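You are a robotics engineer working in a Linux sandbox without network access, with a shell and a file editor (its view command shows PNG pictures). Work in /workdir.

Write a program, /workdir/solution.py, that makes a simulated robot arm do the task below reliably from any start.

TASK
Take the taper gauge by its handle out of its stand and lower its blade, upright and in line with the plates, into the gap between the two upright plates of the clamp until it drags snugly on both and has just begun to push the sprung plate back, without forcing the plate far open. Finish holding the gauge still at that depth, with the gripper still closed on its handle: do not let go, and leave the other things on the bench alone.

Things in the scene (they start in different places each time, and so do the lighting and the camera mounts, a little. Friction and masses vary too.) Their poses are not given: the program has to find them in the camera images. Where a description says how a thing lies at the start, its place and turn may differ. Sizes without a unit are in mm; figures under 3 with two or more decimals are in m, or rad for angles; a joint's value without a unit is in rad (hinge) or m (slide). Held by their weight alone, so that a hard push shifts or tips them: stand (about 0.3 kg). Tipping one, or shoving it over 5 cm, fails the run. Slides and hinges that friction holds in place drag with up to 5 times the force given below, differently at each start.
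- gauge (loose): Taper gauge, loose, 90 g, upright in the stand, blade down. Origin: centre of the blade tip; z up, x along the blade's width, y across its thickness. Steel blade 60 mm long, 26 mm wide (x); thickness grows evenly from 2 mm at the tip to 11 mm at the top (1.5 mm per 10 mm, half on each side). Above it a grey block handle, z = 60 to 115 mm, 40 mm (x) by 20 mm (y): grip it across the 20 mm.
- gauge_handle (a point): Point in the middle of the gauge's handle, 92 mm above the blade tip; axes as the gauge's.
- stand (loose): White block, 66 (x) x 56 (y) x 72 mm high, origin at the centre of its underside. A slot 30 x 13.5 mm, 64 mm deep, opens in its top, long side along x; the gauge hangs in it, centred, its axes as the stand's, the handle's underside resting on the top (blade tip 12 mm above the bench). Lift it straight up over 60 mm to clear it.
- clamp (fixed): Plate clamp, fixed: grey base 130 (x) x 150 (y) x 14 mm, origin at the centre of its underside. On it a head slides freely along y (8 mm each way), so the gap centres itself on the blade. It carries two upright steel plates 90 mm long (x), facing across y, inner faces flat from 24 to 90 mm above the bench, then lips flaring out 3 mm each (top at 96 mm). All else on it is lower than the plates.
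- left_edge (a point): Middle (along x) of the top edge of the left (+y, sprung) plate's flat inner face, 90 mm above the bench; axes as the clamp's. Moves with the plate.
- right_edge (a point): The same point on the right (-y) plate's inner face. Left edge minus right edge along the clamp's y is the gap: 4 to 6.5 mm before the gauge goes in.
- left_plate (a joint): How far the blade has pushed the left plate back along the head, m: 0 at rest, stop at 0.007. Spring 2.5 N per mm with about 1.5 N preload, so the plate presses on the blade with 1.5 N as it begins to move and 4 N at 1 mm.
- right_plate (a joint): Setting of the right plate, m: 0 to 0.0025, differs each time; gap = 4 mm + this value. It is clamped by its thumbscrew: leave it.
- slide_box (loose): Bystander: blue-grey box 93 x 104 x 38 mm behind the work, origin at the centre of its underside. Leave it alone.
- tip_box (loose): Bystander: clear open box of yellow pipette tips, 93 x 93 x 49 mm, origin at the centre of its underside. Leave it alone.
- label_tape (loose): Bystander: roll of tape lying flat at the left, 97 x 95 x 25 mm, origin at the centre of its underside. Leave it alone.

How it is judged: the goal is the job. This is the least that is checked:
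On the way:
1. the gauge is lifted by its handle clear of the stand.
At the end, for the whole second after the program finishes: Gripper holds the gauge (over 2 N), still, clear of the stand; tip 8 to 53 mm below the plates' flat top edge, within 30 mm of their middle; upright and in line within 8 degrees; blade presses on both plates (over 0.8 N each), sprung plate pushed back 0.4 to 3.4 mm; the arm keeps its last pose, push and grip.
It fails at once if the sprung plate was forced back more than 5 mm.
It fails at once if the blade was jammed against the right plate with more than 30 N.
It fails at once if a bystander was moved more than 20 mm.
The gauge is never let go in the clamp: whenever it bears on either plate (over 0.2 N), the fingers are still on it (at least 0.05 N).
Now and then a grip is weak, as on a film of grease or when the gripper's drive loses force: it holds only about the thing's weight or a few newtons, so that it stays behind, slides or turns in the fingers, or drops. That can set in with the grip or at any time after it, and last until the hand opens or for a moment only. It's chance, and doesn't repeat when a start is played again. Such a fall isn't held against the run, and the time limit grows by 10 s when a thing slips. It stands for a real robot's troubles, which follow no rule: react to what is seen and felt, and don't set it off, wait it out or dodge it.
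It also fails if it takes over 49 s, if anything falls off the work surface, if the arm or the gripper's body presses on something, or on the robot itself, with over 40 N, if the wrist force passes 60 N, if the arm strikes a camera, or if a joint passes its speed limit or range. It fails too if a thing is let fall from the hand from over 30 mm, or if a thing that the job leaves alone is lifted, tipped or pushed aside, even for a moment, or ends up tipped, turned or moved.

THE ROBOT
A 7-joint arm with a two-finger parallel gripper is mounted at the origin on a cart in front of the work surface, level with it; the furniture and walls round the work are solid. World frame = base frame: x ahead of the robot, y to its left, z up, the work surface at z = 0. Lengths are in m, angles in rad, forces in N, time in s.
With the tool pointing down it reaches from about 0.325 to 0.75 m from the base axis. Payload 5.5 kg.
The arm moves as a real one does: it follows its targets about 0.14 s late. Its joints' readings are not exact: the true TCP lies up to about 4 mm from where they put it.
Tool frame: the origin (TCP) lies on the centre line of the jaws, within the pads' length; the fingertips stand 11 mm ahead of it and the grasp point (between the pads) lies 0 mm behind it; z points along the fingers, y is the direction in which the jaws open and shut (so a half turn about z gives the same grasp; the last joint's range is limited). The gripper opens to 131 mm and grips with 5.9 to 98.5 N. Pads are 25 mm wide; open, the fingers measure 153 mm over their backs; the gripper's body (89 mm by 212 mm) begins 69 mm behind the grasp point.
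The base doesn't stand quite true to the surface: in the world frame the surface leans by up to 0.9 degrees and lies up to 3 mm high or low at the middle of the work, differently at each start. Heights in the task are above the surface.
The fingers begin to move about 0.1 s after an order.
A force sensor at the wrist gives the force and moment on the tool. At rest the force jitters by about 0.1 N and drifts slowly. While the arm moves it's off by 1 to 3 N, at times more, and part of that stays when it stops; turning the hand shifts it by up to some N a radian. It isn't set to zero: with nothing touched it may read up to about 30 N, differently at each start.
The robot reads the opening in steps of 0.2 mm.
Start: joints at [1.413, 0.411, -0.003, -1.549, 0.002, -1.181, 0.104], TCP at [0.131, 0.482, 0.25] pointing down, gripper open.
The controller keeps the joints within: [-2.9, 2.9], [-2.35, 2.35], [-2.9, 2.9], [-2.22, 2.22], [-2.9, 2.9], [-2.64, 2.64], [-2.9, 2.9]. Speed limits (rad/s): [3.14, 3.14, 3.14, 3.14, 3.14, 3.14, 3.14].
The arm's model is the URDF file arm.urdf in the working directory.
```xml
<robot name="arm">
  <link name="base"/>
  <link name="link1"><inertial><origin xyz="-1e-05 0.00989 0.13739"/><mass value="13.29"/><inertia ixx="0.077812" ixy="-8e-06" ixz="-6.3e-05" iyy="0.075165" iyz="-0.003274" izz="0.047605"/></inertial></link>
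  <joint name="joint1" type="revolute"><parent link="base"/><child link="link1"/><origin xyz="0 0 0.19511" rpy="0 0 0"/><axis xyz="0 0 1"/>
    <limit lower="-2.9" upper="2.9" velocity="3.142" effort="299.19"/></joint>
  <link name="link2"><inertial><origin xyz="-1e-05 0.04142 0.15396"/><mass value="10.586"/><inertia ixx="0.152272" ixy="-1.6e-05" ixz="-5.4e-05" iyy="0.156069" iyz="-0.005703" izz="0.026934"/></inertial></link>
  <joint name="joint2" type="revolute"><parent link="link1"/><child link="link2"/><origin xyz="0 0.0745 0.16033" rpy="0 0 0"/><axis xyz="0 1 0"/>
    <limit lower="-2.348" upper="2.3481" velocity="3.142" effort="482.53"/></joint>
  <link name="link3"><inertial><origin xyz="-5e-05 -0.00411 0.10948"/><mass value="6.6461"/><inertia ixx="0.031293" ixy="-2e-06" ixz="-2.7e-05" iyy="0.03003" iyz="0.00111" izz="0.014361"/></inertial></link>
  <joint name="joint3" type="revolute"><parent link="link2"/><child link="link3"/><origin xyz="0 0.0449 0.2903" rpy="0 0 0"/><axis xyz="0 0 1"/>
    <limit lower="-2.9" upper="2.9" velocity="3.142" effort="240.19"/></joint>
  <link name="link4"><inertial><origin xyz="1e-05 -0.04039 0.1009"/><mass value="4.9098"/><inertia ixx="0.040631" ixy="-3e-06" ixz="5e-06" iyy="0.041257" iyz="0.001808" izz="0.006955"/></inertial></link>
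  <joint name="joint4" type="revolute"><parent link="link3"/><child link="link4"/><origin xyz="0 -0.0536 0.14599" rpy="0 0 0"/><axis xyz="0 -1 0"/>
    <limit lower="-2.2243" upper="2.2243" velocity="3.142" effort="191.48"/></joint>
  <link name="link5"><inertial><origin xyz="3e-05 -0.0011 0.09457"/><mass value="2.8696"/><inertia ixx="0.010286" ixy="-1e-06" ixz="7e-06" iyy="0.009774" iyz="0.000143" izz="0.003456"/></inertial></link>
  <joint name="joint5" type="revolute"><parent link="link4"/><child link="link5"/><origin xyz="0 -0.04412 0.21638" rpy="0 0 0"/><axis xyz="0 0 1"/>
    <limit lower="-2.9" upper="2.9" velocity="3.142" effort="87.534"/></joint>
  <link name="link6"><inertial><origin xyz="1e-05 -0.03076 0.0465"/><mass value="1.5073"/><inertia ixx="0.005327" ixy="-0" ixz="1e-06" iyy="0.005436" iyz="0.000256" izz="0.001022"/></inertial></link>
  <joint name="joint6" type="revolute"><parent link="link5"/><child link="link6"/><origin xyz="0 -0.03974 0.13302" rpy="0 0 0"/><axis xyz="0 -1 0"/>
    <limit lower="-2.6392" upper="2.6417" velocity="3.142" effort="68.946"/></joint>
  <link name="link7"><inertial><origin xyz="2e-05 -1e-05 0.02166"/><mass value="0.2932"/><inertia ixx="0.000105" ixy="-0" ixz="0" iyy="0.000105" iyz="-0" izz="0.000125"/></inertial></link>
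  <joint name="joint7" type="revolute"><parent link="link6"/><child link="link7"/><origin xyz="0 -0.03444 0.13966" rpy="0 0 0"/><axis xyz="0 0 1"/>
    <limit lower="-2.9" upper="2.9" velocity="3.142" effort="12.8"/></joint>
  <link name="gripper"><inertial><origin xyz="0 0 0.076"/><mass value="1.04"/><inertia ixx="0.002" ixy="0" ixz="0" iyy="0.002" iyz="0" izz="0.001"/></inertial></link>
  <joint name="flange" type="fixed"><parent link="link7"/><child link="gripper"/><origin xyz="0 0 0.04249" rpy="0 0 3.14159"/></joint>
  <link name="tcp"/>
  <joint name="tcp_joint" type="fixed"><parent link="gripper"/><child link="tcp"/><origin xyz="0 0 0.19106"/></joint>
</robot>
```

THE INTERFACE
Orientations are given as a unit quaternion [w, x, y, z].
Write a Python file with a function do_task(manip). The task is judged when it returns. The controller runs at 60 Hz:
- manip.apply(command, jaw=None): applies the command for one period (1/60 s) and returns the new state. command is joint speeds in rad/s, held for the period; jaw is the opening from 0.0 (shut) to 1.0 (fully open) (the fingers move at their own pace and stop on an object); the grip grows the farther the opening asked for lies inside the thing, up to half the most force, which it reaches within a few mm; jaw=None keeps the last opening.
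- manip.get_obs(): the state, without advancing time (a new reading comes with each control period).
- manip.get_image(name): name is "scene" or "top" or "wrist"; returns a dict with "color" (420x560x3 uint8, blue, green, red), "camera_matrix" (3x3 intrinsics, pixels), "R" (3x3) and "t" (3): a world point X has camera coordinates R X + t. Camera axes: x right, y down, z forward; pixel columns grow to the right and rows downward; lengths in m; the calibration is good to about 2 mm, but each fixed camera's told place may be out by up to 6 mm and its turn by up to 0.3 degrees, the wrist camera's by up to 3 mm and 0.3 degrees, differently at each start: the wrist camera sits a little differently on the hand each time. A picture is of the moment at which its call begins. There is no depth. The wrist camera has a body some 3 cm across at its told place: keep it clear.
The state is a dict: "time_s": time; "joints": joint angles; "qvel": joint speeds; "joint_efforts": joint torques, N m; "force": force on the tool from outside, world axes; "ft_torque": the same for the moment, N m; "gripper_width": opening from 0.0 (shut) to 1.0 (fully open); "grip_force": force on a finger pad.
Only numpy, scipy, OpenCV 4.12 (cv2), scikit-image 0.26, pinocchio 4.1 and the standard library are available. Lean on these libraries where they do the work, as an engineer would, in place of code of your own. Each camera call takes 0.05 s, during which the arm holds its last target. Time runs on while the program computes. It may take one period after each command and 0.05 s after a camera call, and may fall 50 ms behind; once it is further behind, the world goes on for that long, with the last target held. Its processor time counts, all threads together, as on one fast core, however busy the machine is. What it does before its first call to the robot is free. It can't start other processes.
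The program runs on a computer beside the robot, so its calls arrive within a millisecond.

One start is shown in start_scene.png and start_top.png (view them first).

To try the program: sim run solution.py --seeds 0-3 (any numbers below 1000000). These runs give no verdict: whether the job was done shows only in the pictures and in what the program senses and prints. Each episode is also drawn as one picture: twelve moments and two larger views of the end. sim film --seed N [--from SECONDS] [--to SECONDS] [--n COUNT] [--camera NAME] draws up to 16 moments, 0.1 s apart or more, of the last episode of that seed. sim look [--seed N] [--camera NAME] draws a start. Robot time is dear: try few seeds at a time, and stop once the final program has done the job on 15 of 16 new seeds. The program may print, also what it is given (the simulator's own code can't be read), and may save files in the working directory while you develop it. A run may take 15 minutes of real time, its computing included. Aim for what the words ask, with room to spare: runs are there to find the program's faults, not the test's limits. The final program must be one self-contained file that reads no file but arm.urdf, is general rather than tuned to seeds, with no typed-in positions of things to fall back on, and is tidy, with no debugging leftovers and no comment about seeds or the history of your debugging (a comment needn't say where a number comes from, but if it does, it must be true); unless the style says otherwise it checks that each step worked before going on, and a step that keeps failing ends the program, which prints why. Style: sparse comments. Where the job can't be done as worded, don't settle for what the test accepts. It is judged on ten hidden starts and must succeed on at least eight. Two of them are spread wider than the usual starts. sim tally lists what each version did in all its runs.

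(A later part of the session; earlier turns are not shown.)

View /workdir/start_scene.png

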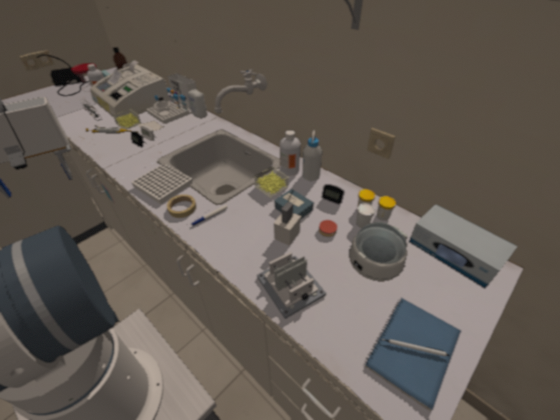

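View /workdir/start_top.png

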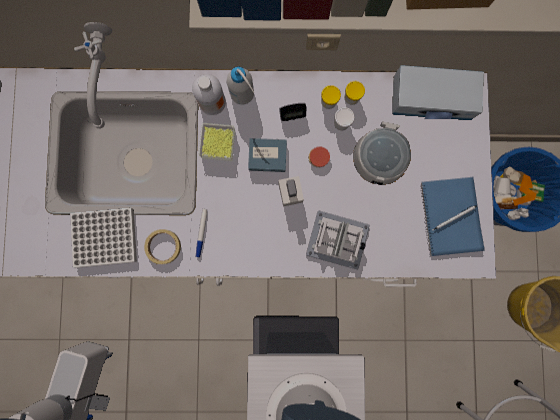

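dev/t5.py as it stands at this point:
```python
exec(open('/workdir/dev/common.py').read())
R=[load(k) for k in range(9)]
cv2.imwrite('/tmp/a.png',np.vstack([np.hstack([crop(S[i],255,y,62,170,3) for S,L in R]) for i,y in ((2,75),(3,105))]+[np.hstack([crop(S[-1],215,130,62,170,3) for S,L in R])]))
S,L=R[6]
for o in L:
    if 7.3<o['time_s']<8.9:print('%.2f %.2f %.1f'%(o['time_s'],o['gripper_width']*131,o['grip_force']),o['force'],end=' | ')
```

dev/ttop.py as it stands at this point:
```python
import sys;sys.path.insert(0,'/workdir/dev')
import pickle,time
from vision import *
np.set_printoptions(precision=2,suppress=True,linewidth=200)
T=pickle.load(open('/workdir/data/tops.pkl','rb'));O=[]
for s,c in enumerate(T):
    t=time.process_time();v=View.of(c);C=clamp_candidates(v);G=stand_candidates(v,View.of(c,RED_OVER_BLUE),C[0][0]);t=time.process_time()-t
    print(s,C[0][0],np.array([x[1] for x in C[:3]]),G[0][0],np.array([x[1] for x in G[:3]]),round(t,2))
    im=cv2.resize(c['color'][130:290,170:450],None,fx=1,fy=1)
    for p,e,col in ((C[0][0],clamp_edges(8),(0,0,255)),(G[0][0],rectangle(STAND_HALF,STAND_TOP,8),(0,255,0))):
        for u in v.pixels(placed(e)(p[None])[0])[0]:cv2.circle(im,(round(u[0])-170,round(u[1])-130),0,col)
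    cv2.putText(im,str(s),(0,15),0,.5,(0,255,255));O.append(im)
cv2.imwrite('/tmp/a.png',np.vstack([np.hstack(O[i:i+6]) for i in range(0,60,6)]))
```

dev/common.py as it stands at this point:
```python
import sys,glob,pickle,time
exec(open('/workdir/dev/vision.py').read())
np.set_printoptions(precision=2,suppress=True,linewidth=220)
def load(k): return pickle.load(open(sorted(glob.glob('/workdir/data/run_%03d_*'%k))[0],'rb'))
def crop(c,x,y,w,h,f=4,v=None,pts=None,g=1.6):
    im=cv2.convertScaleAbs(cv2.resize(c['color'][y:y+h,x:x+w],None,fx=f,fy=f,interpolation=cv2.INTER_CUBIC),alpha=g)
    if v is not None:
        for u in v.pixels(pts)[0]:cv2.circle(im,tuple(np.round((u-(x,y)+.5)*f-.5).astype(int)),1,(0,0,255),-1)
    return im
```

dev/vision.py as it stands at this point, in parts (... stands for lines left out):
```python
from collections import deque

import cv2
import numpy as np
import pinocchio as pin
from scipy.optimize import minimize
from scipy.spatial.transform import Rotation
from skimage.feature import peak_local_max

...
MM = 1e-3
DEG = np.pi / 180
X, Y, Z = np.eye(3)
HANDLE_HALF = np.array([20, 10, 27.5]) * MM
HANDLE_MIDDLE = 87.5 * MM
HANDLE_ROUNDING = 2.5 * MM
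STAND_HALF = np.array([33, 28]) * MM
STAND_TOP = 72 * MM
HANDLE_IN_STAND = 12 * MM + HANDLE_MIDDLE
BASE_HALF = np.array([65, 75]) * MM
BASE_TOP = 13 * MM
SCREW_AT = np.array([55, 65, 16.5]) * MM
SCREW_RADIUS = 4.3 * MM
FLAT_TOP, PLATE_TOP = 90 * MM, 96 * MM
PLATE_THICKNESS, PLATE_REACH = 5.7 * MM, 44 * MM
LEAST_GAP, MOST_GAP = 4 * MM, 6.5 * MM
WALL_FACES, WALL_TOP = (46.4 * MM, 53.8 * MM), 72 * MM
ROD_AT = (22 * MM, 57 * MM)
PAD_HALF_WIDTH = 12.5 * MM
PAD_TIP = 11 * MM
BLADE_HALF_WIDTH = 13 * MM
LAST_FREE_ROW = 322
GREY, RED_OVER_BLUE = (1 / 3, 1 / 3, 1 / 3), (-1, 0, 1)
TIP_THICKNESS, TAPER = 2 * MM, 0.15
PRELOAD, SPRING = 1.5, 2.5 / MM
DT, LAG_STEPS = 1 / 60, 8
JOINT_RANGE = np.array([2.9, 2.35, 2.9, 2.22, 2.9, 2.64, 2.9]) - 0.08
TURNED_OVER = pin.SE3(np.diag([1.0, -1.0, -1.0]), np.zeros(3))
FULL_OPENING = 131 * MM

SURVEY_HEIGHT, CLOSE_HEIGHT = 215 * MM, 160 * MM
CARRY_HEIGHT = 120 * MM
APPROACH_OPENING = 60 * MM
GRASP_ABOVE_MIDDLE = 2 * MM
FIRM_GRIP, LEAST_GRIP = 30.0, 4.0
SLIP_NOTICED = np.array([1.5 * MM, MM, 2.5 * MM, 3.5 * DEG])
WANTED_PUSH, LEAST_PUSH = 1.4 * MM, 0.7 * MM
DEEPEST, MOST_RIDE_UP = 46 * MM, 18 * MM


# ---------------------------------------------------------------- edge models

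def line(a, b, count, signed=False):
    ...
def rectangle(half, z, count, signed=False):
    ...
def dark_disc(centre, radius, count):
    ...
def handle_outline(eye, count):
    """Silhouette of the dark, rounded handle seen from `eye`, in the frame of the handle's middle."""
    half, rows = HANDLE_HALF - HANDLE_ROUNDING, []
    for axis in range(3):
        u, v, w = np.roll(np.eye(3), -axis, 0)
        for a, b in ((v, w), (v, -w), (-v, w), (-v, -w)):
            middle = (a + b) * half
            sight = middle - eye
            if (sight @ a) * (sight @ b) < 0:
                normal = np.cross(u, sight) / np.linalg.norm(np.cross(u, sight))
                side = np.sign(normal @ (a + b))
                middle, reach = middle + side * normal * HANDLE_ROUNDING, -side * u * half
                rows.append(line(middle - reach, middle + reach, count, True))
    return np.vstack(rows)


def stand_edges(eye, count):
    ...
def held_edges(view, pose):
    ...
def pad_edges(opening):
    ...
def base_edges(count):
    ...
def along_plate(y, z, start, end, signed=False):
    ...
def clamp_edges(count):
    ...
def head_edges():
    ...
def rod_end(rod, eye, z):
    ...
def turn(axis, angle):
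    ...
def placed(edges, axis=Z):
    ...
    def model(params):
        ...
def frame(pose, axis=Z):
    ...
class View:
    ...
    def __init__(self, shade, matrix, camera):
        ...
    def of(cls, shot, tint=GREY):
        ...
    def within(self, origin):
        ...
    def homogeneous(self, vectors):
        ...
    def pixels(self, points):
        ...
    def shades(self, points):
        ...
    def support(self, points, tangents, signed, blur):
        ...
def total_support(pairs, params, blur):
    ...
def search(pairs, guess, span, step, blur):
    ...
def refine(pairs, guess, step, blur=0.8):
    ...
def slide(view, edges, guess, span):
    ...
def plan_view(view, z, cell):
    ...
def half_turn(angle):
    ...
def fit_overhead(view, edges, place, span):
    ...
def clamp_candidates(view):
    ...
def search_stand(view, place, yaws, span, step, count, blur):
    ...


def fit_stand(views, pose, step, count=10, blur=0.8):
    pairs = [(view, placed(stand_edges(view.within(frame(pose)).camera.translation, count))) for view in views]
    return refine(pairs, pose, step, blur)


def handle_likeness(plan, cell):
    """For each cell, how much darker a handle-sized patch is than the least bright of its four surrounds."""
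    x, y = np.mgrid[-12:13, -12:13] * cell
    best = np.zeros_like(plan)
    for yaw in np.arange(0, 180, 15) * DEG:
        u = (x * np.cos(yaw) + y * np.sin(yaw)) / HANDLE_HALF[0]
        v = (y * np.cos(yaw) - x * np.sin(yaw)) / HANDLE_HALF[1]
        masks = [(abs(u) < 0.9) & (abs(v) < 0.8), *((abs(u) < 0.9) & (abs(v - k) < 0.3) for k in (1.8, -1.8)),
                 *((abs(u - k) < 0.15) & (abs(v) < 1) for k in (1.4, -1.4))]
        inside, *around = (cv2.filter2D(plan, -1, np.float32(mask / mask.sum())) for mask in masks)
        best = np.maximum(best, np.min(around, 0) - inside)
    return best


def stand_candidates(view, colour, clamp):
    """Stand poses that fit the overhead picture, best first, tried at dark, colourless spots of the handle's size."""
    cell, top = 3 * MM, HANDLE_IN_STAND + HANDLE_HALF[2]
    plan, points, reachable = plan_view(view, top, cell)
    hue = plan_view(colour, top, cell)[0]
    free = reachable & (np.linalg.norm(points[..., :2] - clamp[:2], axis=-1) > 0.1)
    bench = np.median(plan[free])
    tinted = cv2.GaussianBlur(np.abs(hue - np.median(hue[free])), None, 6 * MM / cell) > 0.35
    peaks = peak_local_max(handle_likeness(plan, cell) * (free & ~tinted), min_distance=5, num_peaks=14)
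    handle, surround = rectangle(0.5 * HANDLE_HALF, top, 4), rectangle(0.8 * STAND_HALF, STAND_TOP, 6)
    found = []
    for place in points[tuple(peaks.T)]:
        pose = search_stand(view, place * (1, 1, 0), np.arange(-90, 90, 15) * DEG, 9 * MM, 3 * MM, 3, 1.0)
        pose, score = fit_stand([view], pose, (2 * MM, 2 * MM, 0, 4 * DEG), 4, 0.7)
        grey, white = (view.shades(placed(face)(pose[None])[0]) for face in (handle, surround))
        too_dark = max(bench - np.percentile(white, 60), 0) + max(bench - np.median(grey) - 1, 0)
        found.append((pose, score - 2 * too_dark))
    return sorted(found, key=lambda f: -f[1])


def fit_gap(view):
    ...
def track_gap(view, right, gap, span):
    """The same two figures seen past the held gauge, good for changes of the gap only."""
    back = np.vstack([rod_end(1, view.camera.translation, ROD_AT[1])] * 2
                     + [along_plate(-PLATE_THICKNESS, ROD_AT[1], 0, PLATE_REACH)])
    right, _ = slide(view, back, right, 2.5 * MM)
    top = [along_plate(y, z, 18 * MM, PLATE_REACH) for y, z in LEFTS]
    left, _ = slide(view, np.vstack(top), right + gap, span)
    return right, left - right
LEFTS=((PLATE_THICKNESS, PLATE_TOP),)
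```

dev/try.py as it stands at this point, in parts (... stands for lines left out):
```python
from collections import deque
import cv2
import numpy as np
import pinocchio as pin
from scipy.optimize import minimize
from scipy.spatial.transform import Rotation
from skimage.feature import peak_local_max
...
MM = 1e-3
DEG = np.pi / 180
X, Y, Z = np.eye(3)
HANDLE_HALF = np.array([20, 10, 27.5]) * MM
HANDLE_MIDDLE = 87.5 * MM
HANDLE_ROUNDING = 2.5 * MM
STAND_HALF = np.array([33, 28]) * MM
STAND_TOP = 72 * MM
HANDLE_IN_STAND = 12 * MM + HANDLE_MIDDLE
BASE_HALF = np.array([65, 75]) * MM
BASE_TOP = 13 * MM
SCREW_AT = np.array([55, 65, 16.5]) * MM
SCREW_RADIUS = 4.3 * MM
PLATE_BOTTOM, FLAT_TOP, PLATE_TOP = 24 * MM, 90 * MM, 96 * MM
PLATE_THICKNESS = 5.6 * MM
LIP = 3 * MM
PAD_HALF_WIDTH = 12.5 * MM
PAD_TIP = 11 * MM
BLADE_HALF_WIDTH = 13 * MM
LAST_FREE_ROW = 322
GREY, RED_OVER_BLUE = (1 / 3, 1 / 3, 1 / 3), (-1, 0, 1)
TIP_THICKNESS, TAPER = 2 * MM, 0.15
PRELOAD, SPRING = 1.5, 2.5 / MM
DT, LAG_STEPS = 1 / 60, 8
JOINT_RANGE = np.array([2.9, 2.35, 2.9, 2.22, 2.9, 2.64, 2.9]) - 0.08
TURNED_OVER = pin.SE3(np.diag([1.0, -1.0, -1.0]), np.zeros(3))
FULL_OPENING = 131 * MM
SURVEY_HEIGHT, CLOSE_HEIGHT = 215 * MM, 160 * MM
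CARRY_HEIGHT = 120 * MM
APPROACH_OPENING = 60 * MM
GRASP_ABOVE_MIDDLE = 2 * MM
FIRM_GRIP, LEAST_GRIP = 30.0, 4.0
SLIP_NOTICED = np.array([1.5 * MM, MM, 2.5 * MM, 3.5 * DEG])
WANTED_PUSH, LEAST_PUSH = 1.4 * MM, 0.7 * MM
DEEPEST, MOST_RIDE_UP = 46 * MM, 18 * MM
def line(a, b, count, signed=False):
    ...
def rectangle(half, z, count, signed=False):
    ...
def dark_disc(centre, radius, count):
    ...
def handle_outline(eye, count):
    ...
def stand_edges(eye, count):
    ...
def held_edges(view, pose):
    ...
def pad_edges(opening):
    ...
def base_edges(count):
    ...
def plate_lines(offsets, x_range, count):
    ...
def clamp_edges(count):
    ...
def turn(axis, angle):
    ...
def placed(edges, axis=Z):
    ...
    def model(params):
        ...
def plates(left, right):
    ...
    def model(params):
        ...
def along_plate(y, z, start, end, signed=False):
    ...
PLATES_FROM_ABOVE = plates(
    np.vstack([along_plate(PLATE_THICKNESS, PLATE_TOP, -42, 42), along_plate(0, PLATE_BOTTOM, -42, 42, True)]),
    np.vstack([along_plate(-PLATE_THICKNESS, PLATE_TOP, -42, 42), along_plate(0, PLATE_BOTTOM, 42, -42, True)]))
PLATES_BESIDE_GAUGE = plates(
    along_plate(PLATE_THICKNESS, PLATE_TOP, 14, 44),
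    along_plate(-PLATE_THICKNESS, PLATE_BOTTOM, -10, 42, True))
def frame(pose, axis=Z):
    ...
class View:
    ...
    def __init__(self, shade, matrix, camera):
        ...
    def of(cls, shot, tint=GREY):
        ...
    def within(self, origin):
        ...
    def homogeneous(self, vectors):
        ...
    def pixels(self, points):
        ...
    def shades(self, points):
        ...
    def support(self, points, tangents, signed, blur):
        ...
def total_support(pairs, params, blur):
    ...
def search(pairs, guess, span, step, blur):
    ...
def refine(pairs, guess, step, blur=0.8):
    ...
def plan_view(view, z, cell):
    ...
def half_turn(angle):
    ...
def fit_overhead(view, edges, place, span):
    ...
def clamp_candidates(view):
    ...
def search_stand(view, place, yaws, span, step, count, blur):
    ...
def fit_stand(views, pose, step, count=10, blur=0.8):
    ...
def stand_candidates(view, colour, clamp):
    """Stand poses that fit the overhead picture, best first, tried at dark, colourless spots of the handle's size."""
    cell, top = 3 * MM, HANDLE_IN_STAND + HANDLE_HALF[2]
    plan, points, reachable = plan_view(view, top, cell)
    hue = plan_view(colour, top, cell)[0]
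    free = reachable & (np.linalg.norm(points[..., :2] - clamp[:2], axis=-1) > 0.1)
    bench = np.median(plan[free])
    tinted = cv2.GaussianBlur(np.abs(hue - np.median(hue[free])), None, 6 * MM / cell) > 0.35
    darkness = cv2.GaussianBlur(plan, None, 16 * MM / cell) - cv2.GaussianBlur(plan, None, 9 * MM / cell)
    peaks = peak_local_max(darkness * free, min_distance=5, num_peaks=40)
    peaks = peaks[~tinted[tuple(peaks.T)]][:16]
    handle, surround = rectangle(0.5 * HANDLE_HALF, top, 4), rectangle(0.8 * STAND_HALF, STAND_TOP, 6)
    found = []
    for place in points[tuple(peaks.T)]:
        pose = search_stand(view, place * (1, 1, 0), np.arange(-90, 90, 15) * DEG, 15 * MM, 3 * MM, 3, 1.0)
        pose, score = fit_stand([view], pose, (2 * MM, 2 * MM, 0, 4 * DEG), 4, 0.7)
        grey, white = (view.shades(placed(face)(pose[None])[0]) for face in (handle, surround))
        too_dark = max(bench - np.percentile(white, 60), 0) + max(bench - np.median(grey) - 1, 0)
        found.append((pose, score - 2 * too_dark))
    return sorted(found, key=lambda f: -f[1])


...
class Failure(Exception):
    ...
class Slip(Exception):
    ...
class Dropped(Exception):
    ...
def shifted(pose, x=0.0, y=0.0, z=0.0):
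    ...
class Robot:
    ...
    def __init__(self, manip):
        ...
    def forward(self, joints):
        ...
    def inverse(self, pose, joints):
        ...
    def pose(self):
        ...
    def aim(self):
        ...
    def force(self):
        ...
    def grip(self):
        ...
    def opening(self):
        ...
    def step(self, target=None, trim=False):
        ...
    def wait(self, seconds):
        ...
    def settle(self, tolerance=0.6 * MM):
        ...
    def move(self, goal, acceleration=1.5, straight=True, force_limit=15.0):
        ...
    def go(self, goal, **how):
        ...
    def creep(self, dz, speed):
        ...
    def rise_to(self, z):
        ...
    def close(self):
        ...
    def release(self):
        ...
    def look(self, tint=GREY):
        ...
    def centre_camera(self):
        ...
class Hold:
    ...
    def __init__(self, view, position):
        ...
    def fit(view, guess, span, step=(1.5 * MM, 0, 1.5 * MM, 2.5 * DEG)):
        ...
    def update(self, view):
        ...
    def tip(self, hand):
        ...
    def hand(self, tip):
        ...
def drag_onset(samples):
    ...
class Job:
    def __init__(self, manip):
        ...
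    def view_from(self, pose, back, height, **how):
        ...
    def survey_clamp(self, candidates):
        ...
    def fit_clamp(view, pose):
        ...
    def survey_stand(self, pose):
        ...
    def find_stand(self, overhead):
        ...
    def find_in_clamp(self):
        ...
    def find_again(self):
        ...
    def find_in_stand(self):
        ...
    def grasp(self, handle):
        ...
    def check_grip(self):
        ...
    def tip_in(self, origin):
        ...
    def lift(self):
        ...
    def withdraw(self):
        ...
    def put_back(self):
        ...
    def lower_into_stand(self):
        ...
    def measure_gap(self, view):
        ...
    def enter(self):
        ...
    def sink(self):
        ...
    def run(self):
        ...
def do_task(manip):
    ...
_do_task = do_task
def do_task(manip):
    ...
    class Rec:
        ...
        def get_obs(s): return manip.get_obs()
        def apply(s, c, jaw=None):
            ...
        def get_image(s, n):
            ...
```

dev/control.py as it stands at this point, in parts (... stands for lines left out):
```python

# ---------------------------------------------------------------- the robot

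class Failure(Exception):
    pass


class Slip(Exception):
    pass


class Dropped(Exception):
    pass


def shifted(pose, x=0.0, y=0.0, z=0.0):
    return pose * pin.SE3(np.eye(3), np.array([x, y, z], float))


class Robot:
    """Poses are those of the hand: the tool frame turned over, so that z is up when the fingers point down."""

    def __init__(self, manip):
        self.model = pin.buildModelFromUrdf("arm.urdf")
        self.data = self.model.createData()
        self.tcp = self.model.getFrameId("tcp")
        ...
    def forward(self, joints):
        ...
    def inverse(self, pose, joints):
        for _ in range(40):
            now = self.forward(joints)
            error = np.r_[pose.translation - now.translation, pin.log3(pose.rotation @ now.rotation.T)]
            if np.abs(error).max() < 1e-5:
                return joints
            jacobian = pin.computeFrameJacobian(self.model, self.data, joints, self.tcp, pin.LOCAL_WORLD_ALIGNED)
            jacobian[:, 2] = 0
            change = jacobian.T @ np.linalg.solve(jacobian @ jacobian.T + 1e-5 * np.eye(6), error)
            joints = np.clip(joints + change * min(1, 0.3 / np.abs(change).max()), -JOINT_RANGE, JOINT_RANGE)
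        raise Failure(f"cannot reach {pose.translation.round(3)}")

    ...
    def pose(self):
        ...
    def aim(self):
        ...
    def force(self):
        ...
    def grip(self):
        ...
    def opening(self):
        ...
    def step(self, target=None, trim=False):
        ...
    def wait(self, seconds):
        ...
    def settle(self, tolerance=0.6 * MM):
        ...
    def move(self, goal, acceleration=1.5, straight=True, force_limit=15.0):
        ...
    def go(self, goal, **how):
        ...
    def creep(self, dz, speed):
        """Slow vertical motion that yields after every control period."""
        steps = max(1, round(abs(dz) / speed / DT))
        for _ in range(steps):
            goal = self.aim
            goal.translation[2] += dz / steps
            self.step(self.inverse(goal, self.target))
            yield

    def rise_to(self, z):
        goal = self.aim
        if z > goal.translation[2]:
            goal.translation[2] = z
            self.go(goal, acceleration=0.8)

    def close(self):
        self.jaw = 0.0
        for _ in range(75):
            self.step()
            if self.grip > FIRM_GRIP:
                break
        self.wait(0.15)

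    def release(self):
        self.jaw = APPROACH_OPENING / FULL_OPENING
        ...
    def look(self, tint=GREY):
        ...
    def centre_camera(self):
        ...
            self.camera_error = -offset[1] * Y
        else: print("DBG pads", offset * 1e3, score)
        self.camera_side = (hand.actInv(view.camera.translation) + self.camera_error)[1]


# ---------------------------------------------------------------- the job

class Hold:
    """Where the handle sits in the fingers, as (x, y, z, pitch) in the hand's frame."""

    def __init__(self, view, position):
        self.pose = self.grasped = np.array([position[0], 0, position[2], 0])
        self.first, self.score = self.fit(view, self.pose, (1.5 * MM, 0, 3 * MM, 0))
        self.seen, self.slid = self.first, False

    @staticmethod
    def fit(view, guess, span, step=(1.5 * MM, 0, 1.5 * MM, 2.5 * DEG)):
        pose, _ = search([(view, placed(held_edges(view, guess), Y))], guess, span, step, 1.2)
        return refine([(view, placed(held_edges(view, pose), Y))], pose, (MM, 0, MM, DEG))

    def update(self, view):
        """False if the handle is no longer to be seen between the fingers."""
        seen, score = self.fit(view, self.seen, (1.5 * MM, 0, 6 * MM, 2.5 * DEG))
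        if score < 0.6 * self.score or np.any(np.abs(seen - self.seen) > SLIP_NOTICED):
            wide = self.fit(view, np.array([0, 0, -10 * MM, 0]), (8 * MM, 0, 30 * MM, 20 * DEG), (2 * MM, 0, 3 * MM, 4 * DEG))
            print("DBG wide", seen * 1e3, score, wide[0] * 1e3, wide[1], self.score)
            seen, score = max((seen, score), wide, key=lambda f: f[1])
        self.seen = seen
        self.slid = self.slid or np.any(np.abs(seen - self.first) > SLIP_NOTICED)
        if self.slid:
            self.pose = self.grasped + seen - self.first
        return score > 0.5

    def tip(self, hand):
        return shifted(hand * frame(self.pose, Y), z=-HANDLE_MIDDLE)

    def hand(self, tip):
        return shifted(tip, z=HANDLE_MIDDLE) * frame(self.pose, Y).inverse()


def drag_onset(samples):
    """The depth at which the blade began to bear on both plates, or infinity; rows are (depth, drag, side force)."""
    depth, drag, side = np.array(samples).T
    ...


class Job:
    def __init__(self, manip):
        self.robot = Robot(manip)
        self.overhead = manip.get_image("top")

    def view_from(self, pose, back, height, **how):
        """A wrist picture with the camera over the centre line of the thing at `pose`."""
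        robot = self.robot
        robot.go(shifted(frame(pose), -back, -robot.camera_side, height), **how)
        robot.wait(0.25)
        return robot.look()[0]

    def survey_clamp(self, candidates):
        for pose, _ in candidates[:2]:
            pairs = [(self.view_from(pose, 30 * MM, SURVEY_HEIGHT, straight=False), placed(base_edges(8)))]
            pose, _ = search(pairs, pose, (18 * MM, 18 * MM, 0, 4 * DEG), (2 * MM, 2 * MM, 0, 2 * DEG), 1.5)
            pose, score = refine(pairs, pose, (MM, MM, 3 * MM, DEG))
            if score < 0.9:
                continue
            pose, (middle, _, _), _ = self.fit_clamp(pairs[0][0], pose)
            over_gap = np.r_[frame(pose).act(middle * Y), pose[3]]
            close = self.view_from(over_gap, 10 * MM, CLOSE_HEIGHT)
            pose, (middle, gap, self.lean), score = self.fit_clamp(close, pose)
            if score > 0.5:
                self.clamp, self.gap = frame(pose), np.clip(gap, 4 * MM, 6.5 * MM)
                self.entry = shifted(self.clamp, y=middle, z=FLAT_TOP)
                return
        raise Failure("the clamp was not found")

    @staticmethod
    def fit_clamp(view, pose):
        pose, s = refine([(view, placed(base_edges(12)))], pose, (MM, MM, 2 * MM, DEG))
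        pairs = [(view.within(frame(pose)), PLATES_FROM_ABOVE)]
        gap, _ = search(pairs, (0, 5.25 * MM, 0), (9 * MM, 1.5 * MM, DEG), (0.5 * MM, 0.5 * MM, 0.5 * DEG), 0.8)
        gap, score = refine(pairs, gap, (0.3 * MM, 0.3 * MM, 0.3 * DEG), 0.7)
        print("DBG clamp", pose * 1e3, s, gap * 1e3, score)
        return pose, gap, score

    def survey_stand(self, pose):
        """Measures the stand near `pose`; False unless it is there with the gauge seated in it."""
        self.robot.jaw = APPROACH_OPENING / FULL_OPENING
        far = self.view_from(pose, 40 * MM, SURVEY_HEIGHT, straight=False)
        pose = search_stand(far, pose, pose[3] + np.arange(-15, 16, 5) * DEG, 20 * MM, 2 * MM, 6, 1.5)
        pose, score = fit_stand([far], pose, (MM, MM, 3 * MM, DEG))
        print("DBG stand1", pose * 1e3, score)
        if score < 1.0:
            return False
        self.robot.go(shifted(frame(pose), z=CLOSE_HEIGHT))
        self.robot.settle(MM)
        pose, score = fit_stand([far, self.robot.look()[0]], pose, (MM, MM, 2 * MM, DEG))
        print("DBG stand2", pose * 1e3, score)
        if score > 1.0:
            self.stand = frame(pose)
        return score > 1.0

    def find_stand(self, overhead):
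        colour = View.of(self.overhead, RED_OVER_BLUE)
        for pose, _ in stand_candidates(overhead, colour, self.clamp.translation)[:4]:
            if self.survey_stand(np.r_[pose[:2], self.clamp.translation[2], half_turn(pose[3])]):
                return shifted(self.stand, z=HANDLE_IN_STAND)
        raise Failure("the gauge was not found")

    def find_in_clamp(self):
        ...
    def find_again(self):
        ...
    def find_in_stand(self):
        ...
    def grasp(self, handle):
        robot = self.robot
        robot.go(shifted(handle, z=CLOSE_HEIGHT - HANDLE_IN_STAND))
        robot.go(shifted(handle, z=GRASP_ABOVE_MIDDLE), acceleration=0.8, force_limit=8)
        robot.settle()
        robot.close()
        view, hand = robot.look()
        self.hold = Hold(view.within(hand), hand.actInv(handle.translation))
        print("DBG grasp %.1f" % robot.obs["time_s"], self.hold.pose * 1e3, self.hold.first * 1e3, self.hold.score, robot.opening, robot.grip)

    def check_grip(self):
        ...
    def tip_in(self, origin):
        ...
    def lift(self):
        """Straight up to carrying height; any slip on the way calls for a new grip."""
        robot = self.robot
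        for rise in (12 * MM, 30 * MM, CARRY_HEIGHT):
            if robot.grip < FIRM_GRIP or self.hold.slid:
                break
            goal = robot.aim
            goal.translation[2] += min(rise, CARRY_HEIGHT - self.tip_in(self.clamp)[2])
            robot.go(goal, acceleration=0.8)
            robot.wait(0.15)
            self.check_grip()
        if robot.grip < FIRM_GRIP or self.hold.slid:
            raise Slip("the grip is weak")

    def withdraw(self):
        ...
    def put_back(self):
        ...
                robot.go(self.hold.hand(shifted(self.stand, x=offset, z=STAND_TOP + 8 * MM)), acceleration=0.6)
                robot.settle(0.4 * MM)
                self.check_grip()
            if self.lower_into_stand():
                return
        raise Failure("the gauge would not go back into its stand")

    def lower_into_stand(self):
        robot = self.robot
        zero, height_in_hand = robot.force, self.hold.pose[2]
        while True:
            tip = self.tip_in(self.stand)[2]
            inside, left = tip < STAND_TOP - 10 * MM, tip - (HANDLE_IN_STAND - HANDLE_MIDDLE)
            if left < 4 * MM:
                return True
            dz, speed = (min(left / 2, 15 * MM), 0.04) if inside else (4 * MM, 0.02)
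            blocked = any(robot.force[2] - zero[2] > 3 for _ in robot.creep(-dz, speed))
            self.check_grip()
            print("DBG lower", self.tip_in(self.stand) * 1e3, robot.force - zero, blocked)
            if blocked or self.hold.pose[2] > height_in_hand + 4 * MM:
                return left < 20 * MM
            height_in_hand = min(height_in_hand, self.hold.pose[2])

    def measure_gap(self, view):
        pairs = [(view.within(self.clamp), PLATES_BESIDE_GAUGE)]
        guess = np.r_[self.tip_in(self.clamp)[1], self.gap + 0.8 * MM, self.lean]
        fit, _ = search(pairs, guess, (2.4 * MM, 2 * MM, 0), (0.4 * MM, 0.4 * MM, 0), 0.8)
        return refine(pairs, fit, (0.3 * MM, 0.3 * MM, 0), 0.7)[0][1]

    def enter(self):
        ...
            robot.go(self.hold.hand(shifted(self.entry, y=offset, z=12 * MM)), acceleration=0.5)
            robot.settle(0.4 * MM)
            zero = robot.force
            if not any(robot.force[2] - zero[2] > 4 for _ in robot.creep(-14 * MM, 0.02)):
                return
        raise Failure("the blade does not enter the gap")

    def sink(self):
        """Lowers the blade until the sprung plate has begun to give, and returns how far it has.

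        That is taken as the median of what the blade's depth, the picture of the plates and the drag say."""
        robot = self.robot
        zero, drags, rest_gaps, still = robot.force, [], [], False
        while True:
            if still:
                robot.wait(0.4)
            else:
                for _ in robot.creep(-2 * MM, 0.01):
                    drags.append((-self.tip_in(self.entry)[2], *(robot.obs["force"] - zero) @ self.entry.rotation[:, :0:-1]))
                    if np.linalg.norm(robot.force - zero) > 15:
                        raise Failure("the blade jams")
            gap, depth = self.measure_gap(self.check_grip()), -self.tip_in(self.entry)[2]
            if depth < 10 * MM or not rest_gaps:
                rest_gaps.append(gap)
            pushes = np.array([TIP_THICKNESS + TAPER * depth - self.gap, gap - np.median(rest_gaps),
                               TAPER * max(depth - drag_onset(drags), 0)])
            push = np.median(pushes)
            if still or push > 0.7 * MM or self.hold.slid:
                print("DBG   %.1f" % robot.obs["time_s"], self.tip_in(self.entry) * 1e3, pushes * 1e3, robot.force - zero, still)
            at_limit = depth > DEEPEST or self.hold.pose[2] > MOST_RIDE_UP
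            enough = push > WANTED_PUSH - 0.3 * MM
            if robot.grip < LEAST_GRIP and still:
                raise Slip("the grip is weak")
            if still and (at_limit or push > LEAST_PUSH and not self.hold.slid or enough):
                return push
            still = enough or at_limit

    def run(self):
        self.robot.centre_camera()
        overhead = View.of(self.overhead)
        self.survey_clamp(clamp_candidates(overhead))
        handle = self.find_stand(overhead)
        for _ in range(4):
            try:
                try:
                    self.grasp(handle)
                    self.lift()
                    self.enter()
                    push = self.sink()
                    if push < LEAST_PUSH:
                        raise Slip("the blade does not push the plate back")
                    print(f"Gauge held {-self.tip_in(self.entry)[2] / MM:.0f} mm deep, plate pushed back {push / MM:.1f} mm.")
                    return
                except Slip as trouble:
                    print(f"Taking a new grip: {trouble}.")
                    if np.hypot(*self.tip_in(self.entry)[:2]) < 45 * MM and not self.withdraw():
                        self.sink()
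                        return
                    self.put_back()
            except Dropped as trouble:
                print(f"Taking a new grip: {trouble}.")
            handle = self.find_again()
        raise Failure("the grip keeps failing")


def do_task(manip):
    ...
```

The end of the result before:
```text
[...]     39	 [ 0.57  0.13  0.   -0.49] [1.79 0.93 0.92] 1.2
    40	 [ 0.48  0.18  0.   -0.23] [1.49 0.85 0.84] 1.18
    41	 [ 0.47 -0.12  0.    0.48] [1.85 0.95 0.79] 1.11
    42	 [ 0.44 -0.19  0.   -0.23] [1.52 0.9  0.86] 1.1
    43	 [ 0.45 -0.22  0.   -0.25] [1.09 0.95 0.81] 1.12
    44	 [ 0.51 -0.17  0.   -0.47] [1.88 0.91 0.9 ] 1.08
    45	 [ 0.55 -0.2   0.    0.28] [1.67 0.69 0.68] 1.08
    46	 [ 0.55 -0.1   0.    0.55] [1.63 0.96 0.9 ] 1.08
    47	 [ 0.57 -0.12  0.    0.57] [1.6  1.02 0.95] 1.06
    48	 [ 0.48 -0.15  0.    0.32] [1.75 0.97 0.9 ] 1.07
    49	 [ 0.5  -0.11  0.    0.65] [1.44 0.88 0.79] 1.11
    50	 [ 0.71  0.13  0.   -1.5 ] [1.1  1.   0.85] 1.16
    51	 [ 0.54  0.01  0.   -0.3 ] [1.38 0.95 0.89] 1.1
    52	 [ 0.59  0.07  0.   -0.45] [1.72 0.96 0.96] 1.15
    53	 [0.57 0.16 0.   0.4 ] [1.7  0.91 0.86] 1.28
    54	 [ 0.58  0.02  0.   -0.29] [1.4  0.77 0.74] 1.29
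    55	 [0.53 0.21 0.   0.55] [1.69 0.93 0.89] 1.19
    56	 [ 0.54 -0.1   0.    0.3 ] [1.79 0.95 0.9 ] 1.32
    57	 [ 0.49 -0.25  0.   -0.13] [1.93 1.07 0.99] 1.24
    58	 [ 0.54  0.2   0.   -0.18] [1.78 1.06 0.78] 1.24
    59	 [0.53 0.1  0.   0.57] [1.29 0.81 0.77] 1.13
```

```bash
cd /workdir; python3 - <<'E'
exec(open('/workdir/dev/common.py').read())
T=pickle.load(open('data/tops.pkl','rb'))
for s,p in ((24,(.49,.05,0,-.8)),(50,(.48,-.13,0,-.22)),(43,(.45,-.23,0,-.26)),(5,(.46,.07,0,-.69)),(33,(.43,.08,0,-.26))):
    c=T[s];v=View.of(c);plan,pts,reach=plan_view(v,.127,.003);hue=plan_view(View.of(c,RED_OVER_BLUE),.127,.003)[0]
    t=cv2.GaussianBlur(np.abs(hue-np.median(hue[reach])),None,2);t0=time.time();h=handle_likeness(plan,.003);t0=time.time()-t0
    P=peak_local_max(h*reach*(t<.35),min_distance=5,num_peaks=60);D=np.linalg.norm(pts[tuple(P.T)][:,:2]-p[:2],axis=1);k=D.argmin()
    pl=pts[tuple(P[k])]*(1,1,0)
    q=search_stand(v,pl,np.arange(-90,90,15)*DEG,9*MM,3*MM,3,1.)
    print(s,k,D[k],h[tuple(P[k])],t[tuple(P[k])],pl*1e3,q*1e3,fit_stand([v],q,(2*MM,2*MM,0,4*DEG),4,.7),fit_stand([v],np.array(p),(2*MM,2*MM,0,4*DEG),4,.7),t0)
E
```

```text
24 17 0.004242640687119476 0.23102474 0.028040396 [487.  53.   0.] [ 490.    53.     0.  -785.4] (array([ 0.49,  0.05,  0.  , -0.8 ]), np.float64(1.1921858842820754)) (array([ 0.49,  0.05,  0.  , -0.8 ]), np.float64(1.1914100971459294)) 0.6546444892883301
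50 25 0.007810249675906775 0.20035172 0.014076289 [ 475. -124.    0.] [ 478.  -127.     0.  -261.8] (array([ 0.48, -0.13,  0.  , -0.22]), np.float64(1.681776844521671)) (array([ 0.48, -0.13,  0.  , -0.23]), np.float64(1.6798508560913308)) 0.7095589637756348
43 0 0.016763054614240415 0.8319073 0.11938535 [ 445. -214.    0.] [ 448.  -217.     0.  -261.8] (array([ 0.45, -0.22,  0.  , -0.25]), np.float64(1.1798659371949014)) (array([ 0.45, -0.23,  0.  , -0.27]), np.float64(1.7634943401603642)) 0.6453661918640137
5 8 0.006082762530298471 0.30416632 0.17207362 [466.  71.   0.] [ 463.    68.     0.  -785.4] (array([ 0.46,  0.07,  0.  , -0.69]), np.float64(1.2050230087929676)) (array([ 0.46,  0.07,  0.  , -0.72]), np.float64(1.1980067069116744)) 0.6364219188690186
33 3 0.004242640687119044 0.35981178 0.058409836 [433.  77.   0.] [ 430.    74.     0.  -261.8] (array([ 0.43,  0.08,  0.  , -0.26]), np.float64(1.1874795215562037)) (array([ 0.43,  0.08,  0.  , -0.26]), np.float64(1.1877241566670196)) 0.710451602935791
```

```bash
cd /workdir; python3 - <<'E'
s=open('dev/vision.py').read()
i=s.index("def handle_likeness");j=s.index("def stand_candidates")
s=s[:i]+s[j:]
s=s.replace('''    peaks = peak_local_max(handle_likeness(plan, cell) * (free & ~tinted), min_distance=5, num_peaks=14)
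''','''    darkness = cv2.GaussianBlur(plan, None, 16 * MM / cell) - cv2.GaussianBlur(plan, None, 9 * MM / cell)
    peaks = peak_local_max(darkness * free, min_distance=5, num_peaks=60)
    peaks = peaks[~tinted[tuple(peaks.T)]][:32]
''').replace("9 * MM, 3 * MM, 3, 1.0)","15 * MM, 3 * MM, 3, 1.0)")
s=s.replace('''    top = [along_plate(y, z, 18 * MM, PLATE_REACH) for y, z in LEFTS]
''','''    profile = (PLATE_THICKNESS, PLATE_TOP), (LIP, PLATE_TOP), (0, FLAT_TOP)
    top = [along_plate(y, z, 18 * MM, PLATE_REACH) for y, z in profile]
''').replace("LEFTS=((PLATE_THICKNESS, PLATE_TOP),)\n","").replace("PLATE_THICKNESS, PLATE_REACH = 5.7 * MM, 44 * MM","PLATE_THICKNESS, PLATE_REACH, LIP = 5.8 * MM, 44 * MM, 3 * MM")
s=s.replace("normal = np.cross(u, sight) / np.linalg.norm(np.cross(u, sight))","normal = (sight @ v) * w - (sight @ w) * v\n                normal /= np.linalg.norm(normal)")
s=s.replace("FIRM_GRIP, LEAST_GRIP = 30.0, 4.0\nSLIP_NOTICED = np.array([1.5 * MM, MM, 2.5 * MM, 3.5 * DEG])","FIRM_GRIP, LEAST_GRIP = 35.0, 4.0")
open('dev/vision.py','w').write(s)

s=open('dev/control.py').read()
i=s.index("class Hold");j=s.index("    def tip(self")
s=s[:i]+'''class Hold:
    """Where the handle sits in the fingers, as (x, y, z, pitch) in the hand's frame."""

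    def __init__(self, view, position):
        self.pose = np.array([position[0], 0, position[2], 0])
        self.seen, self.score = self.fit(view, self.pose, (1.5 * MM, 0, 3 * MM, 0), (1.5 * MM, 0, 1.5 * MM, 0))
        self.slid = False

    @staticmethod
    def fit(view, guess, span, step):
        pose, _ = search([(view, placed(held_edges(view, guess), Y))], guess, span, step, 1.2)
        return refine([(view, placed(held_edges(view, pose), Y))], pose, (MM, 0, MM, DEG))

    def update(self, view):
        """False if the handle is no longer to be seen between the fingers."""
        pairs = [(view, placed(held_edges(view, self.seen), Y))]
        seen, score = search(pairs, self.seen, (0, 0, 6 * MM, 0), (0, 0, 0.2 * MM, 0), 0.8)
        if score > 0.6 * self.score and abs(seen - self.seen)[2] < 1.5 * MM:
            return True
        span, step = (6 * MM, 0, 30 * MM, 20 * DEG), (2 * MM, 0, 3 * MM, 4 * DEG)
        turned = self.fit(view, np.array([self.seen[0], 0, -10 * MM, 0]), span, step)
        print("DBG moved", self.seen * 1e3, seen * 1e3, score, turned[0] * 1e3, turned[1], self.score)
        if turned[1] > 1.15 * score:
            seen, score = turned
        if np.any(np.abs(seen - self.seen) > (1.5 * MM, MM, 1.5 * MM, 3 * DEG)):
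            self.pose, self.seen, self.slid = self.pose + seen - self.seen, seen, True
        self.score = min(self.score, score)
        return score > 0.5

'''+s[j:]
i=s.index("    def survey_clamp");j=s.index("    def survey_stand")
s=s[:i]+'''    def survey_clamp(self, candidates):
        for pose, _ in candidates[:2]:
            pairs = [(self.view_from(pose, 30 * MM, SURVEY_HEIGHT), placed(base_edges(8)))]
            pose, _ = search(pairs, pose, (18 * MM, 18 * MM, 0, 4 * DEG), (2 * MM, 2 * MM, 0, 2 * DEG), 1.5)
            pose, score = refine(pairs, pose, (MM, MM, 3 * MM, DEG))
            if score < 0.9:
                continue
            view = self.view_from(pose, 25 * MM, CLOSE_HEIGHT)
            pose, _ = refine([(view, placed(base_edges(12)))], pose, (MM, MM, 2 * MM, DEG))
            self.clamp = frame(pose)
            right, self.gap, score = fit_gap(view.within(self.clamp))
            print("DBG clamp", pose * 1e3, "%.2f %.2f %.2f" % (right * 1e3, self.gap * 1e3, score))
            if score > 0.5:
                self.entry = shifted(self.clamp, y=right + self.gap / 2, z=FLAT_TOP)
                return
        raise Failure("the clamp was not found")

'''+s[j:]
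s=s.replace("def view_from(self, pose, back, height, **how):","def view_from(self, pose, back, height):").replace("height), **how)","height), straight=False)").replace("SURVEY_HEIGHT, straight=False)","SURVEY_HEIGHT)")
s=s.replace('''        print("DBG stand1", pose * 1e3, score)
        if score < 1.0:
''','''        if score < 1.0:
            print("DBG stand1", pose * 1e3, score)
''')
s=s.replace('''            if self.survey_stand(np.r_[pose[:2], self.clamp.translation[2], half_turn(pose[3])]):
                return shifted(self.stand, z=HANDLE_IN_STAND)
''','''            with suppress(OutOfReach):
                if self.survey_stand(np.r_[pose[:2], self.clamp.translation[2], half_turn(pose[3])]):
                    return shifted(self.stand, z=HANDLE_IN_STAND)
''').replace('raise Failure(f"cannot reach','raise OutOfReach(f"cannot reach').replace('class Slip(','class OutOfReach(Failure):\n    pass\n\n\nclass Slip(')
s=s.replace('''        robot.go(shifted(handle, z=CLOSE_HEIGHT - HANDLE_IN_STAND))
        robot.go(shifted(handle, z=GRASP_ABOVE_MIDDLE), acceleration=0.8, force_limit=8)
        robot.settle()
        robot.close()
''','''        for height in (CLOSE_HEIGHT - HANDLE_IN_STAND, GRASP_ABOVE_MIDDLE):
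            if np.linalg.norm(robot.aim.translation - handle.act(height * Z)) > 3 * MM:
                robot.go(shifted(handle, z=height), acceleration=0.8, force_limit=8)
        robot.settle()
        robot.close()
        for _ in range(4):
            if robot.grip > FIRM_GRIP or handle.translation[2] > self.entry.translation[2] + 30 * MM:
                break
            print("The grip is weak: closing again.", robot.grip)
            robot.release()
            robot.close()
''').replace("self.hold.first * 1e3","self.hold.seen * 1e3")
s=s.replace('''                break
        self.wait(0.15)

    def release''','''                break
        self.wait(0.3)

    def release''')
i=s.index("    def lower_into_stand");j=s.index("    def enter")
s=s[:i]+'''    def lower_into_stand(self):
        """Lowers the gauge in stages, watching it in the fingers; False if the blade is stopped short."""
        robot = self.robot
        seat, height_in_hand = HANDLE_IN_STAND - HANDLE_MIDDLE, self.hold.pose[2]
        for level in (STAND_TOP - 2 * MM, STAND_TOP - 9 * MM, seat + 25 * MM, seat + 2 * MM):
            drop = self.tip_in(self.stand)[2] - level
            if drop < 2 * MM:
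                continue
            free = robot.move(raised(robot.aim, -drop), acceleration=0.1 if level > seat + 30 * MM else 0.3, force_limit=4)
            robot.wait(0.2)
            self.check_grip()
            print("DBG lower", self.tip_in(self.stand) * 1e3, free)
            if not free or self.hold.pose[2] > height_in_hand + 3 * MM:
                break
            height_in_hand = min(height_in_hand, self.hold.pose[2])
        return self.tip_in(self.stand)[2] < seat + 15 * MM

'''+s[j:]
s=s.replace('''class Robot:''','''def raised(pose, dz):
    return pin.SE3(pose.rotation, pose.translation + dz * Z)


class Robot:''')
s=s.replace('''            goal = self.aim
            goal.translation[2] += dz / steps
            self.step(self.inverse(goal, self.target))
''','''            self.step(self.inverse(raised(self.aim, dz / steps), self.target))
''').replace('''        goal = self.aim
        if z > goal.translation[2]:
            goal.translation[2] = z
            self.go(goal, acceleration=0.8)
''','''        if z > self.aim.translation[2]:
            self.go(raised(self.aim, z - self.aim.translation[2]), acceleration=0.8)
''').replace('''            goal = robot.aim
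            goal.translation[2] += min(rise, CARRY_HEIGHT - self.tip_in(self.clamp)[2])
            robot.go(goal, acceleration=0.8)
''','''            robot.go(raised(robot.aim, min(rise, CARRY_HEIGHT - self.tip_in(self.clamp)[2])), acceleration=0.8)
''').replace("for rise in (12 * MM, 30 * MM, CARRY_HEIGHT):","for rise in (20 * MM, CARRY_HEIGHT):")
i=s.index("    def sink");j=s.index("    def run")
s=s[:i]+'''    def sink(self):
        """Lowers the blade until the sprung plate has begun to give, and returns how far it has.

        That is the median of what the blade's depth, the picture of the plates and the drag say."""
        robot = self.robot
        zero, drags, rest_gaps, stop = robot.force, [], [], False
        right, gap = self.entry.actInv(self.clamp.translation)[1] * -1 - self.gap / 2, self.gap
        while True:
            if stop:
                robot.wait(0.4)
            else:
                for _ in robot.creep(-2 * MM, 0.01):
                    force = self.entry.rotation.T @ (robot.obs["force"] - zero)
                    drags.append((-self.tip_in(self.entry)[2], force[2], force[1]))
                    if np.linalg.norm(robot.force - zero) > 15:
                        raise Failure("the blade jams")
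            view = self.check_grip().within(self.clamp)
            right, gap = track_gap(view, right, gap, 0.6 * MM if rest_gaps else 1.5 * MM)
            depth = -self.tip_in(self.entry)[2]
            if depth < 12 * MM or not rest_gaps:
                rest_gaps.append(gap)
            by_depth = TIP_THICKNESS + TAPER * depth - self.gap
            by_drag = TAPER * max(depth - drag_onset(drags), 0)
            push = np.median([by_depth, gap - np.median(rest_gaps), by_drag])
            if stop or self.hold.slid:
                print("DBG   %.1f" % robot.obs["time_s"], self.tip_in(self.entry) * 1e3, np.array([by_depth, gap - np.median(rest_gaps), by_drag]) * 1e3, robot.force - zero, stop)
            at_limit = depth > DEEPEST or by_depth > 2.8 * MM or self.hold.pose[2] > MOST_RIDE_UP
            if stop and (at_limit or push > WANTED_PUSH - 0.4 * MM):
                return push if by_drag > 0 else 0.0
            stop = at_limit or push > WANTED_PUSH - 0.3 * MM

'''+s[j:]
s=s.replace('''                    if push < LEAST_PUSH:
''','''                    if self.robot.grip < LEAST_GRIP:
                        raise Slip("the grip is weak")
                    if push < LEAST_PUSH:
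''')
open('dev/control.py','w').write(s)
s=open('dev/vision.py').read().replace("from collections import deque\n","from collections import deque\nfrom contextlib import suppress\n");open('dev/vision.py','w').write(s)
E
python3 dev/ttop.py | cut -d']' -f3- | nl -v0 | awk '{print}' | egrep '^ +(5|24|33|43|50|59)\s'; cat dev/vision.py dev/control.py dev/rec.py > dev/try.py; sim run dev/try.py --seeds 24,52,5,30,45
```

```text
     5	 [ 0.46  0.07  0.   -0.69] [1.21 1.02 0.88] 0.76
    24	 [ 0.49  0.05  0.   -0.8 ] [1.19 0.93 0.92] 0.81
    33	 [ 0.43  0.08  0.   -0.26] [1.19 1.05 0.86] 0.75
    43	 [ 0.45 -0.23  0.   -0.26] [1.76 0.95 0.85] 0.78
    50	 [ 0.48 -0.13  0.   -0.22] [1.68 1.1  1.  ] 0.81
    59	 [0.53 0.1  0.   0.57] [1.29 0.86 0.79] 0.78
seed 24: ran (19.13 s, 0.5 s of it while the program computed)
  peaks (forces smoothed over 0.04 s; joint_speed as a share of its limit): {'wrist_N': 3.14, 'joint_speed': 0.55}
  printed:
    DBG clamp [ 510.36 -120.24   -7.08    4.06] -3.90 4.65 2.14
    DBG stand2 [ 495.15   43.99   -5.33 -823.85] 1.5545265927229266
    DBG grasp 8.9 [-1.09  0.   -2.16  0.  ] [-0.34  0.   -0.33 36.89] 1.8739840603031266 0.019886819221967965 49.03926908969879
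    DBG   17.8 [  0.95   2.7  -28.01] [1.55 0.85 2.14] [0.12 0.08 2.62] True
    Gauge held 28 mm deep, plate pushed back 1.6 mm.
    data/run_009_1868.pkl
seed 52: ran (18.54 s, 0.31 s of it while the program computed)
  peaks (forces smoothed over 0.04 s; joint_speed as a share of its limit): {'wrist_N': 2.52, 'joint_speed': 0.54}
  printed:
    DBG clamp [ 523.73 -100.36   -6.64 -347.63] -3.00 4.75 1.81
    DBG stand2 [ 583.92   68.7    -6.32 -430.4 ] 1.6608720375169292
    The grip is weak: closing again. 3.1038756296038628
    DBG grasp 8.8 [ 0.02  0.   -1.68  0.  ] [ 0.02  0.   -2.03 21.89] 1.8149760500441685 0.019886819221967965 49.237298369407654
    DBG   17.2 [ -0.13   1.58 -26.18] [1.18 1.35 1.64] [-0.03 -0.28  2.74] True
    Gauge held 26 mm deep, plate pushed back 1.4 mm.
    data/run_010_2941.pkl
seed 5: ran (19.57 s, 0.6 s of it while the program computed)
  peaks (forces smoothed over 0.04 s; joint_speed as a share of its limit): {'wrist_N': 3.09, 'joint_speed': 0.55}
  printed:
    DBG clamp [ 496.03  -94.6    -7.58 -155.38] -6.05 6.50 1.89
    DBG stand2 [ 466.19   60.94   -7.18 -633.75] 1.7524007829886092
    DBG grasp 7.8 [ 0.8   0.   -1.74  0.  ] [ 1.1   0.   -0.4  33.04] 1.916062774571834 0.019886819221967965 49.17840600013733
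    DBG   18.2 [  0.23  -0.61 -41.31] [1.7  1.6  1.58] [-0.02  0.06  1.94] True
    Gauge held 41 mm deep, plate pushed back 1.6 mm.
    data/run_012_2222.pkl
seed 30: ran (18.08 s, 0.27 s of it while the program computed)
  peaks (forces smoothed over 0.04 s; joint_speed as a share of its limit): {'wrist_N': 2.83, 'joint_speed': 0.49}
  printed:
    DBG clamp [542.26  17.42  -5.32  62.79] -3.35 5.15 1.94
    DBG stand2 [ 472.76 -209.56   -2.66 -702.62] 1.6638658661327401
    DBG grasp 7.6 [-0.2   0.   -2.73  0.  ] [-0.78  0.   -3.76 12.73] 1.8453181075702703 0.019886819221967965 49.19228911399841
    DBG   16.7 [  0.01  -0.41 -30.11] [1.37 1.05 1.74] [-0.03  0.43  3.44] True
    Gauge held 30 mm deep, plate pushed back 1.4 mm.
    data/run_011_2238.pkl
seed 45: ran (19.17 s, 0.66 s of it while the program computed)
  peaks (forces smoothed over 0.04 s; joint_speed as a share of its limit): {'wrist_N': 2.85, 'joint_speed': 0.43}
  printed:
    DBG clamp [544.99 168.64  -1.72 216.45] -3.30 5.45 2.03
    DBG stand2 [ 547.34 -209.54   -0.25  296.56] 1.5103942869159592
    DBG grasp 8.2 [-1.28  0.   -2.61  0.  ] [-1.71  0.   -2.29 24.85] 1.7286670434342855 0.019886819221967965 49.24557030200958
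    DBG   17.8 [ -0.15   1.41 -32.3 ] [1.39 1.05 1.66] [-0.18  0.06  2.41] True
    Gauge held 32 mm deep, plate pushed back 1.4 mm.
    data/run_013_5095.pkl
seed 5 drawn, picture: /workdir/pics/film_19_5.png
seed 24 drawn, picture: /workdir/pics/film_19_24.png
seed 30 drawn, picture: /workdir/pics/film_19_30.png
seed 45 drawn, picture: /workdir/pics/film_19_45.png
seed 52 drawn, picture: /workdir/pics/film_19_52.png
5 run
```

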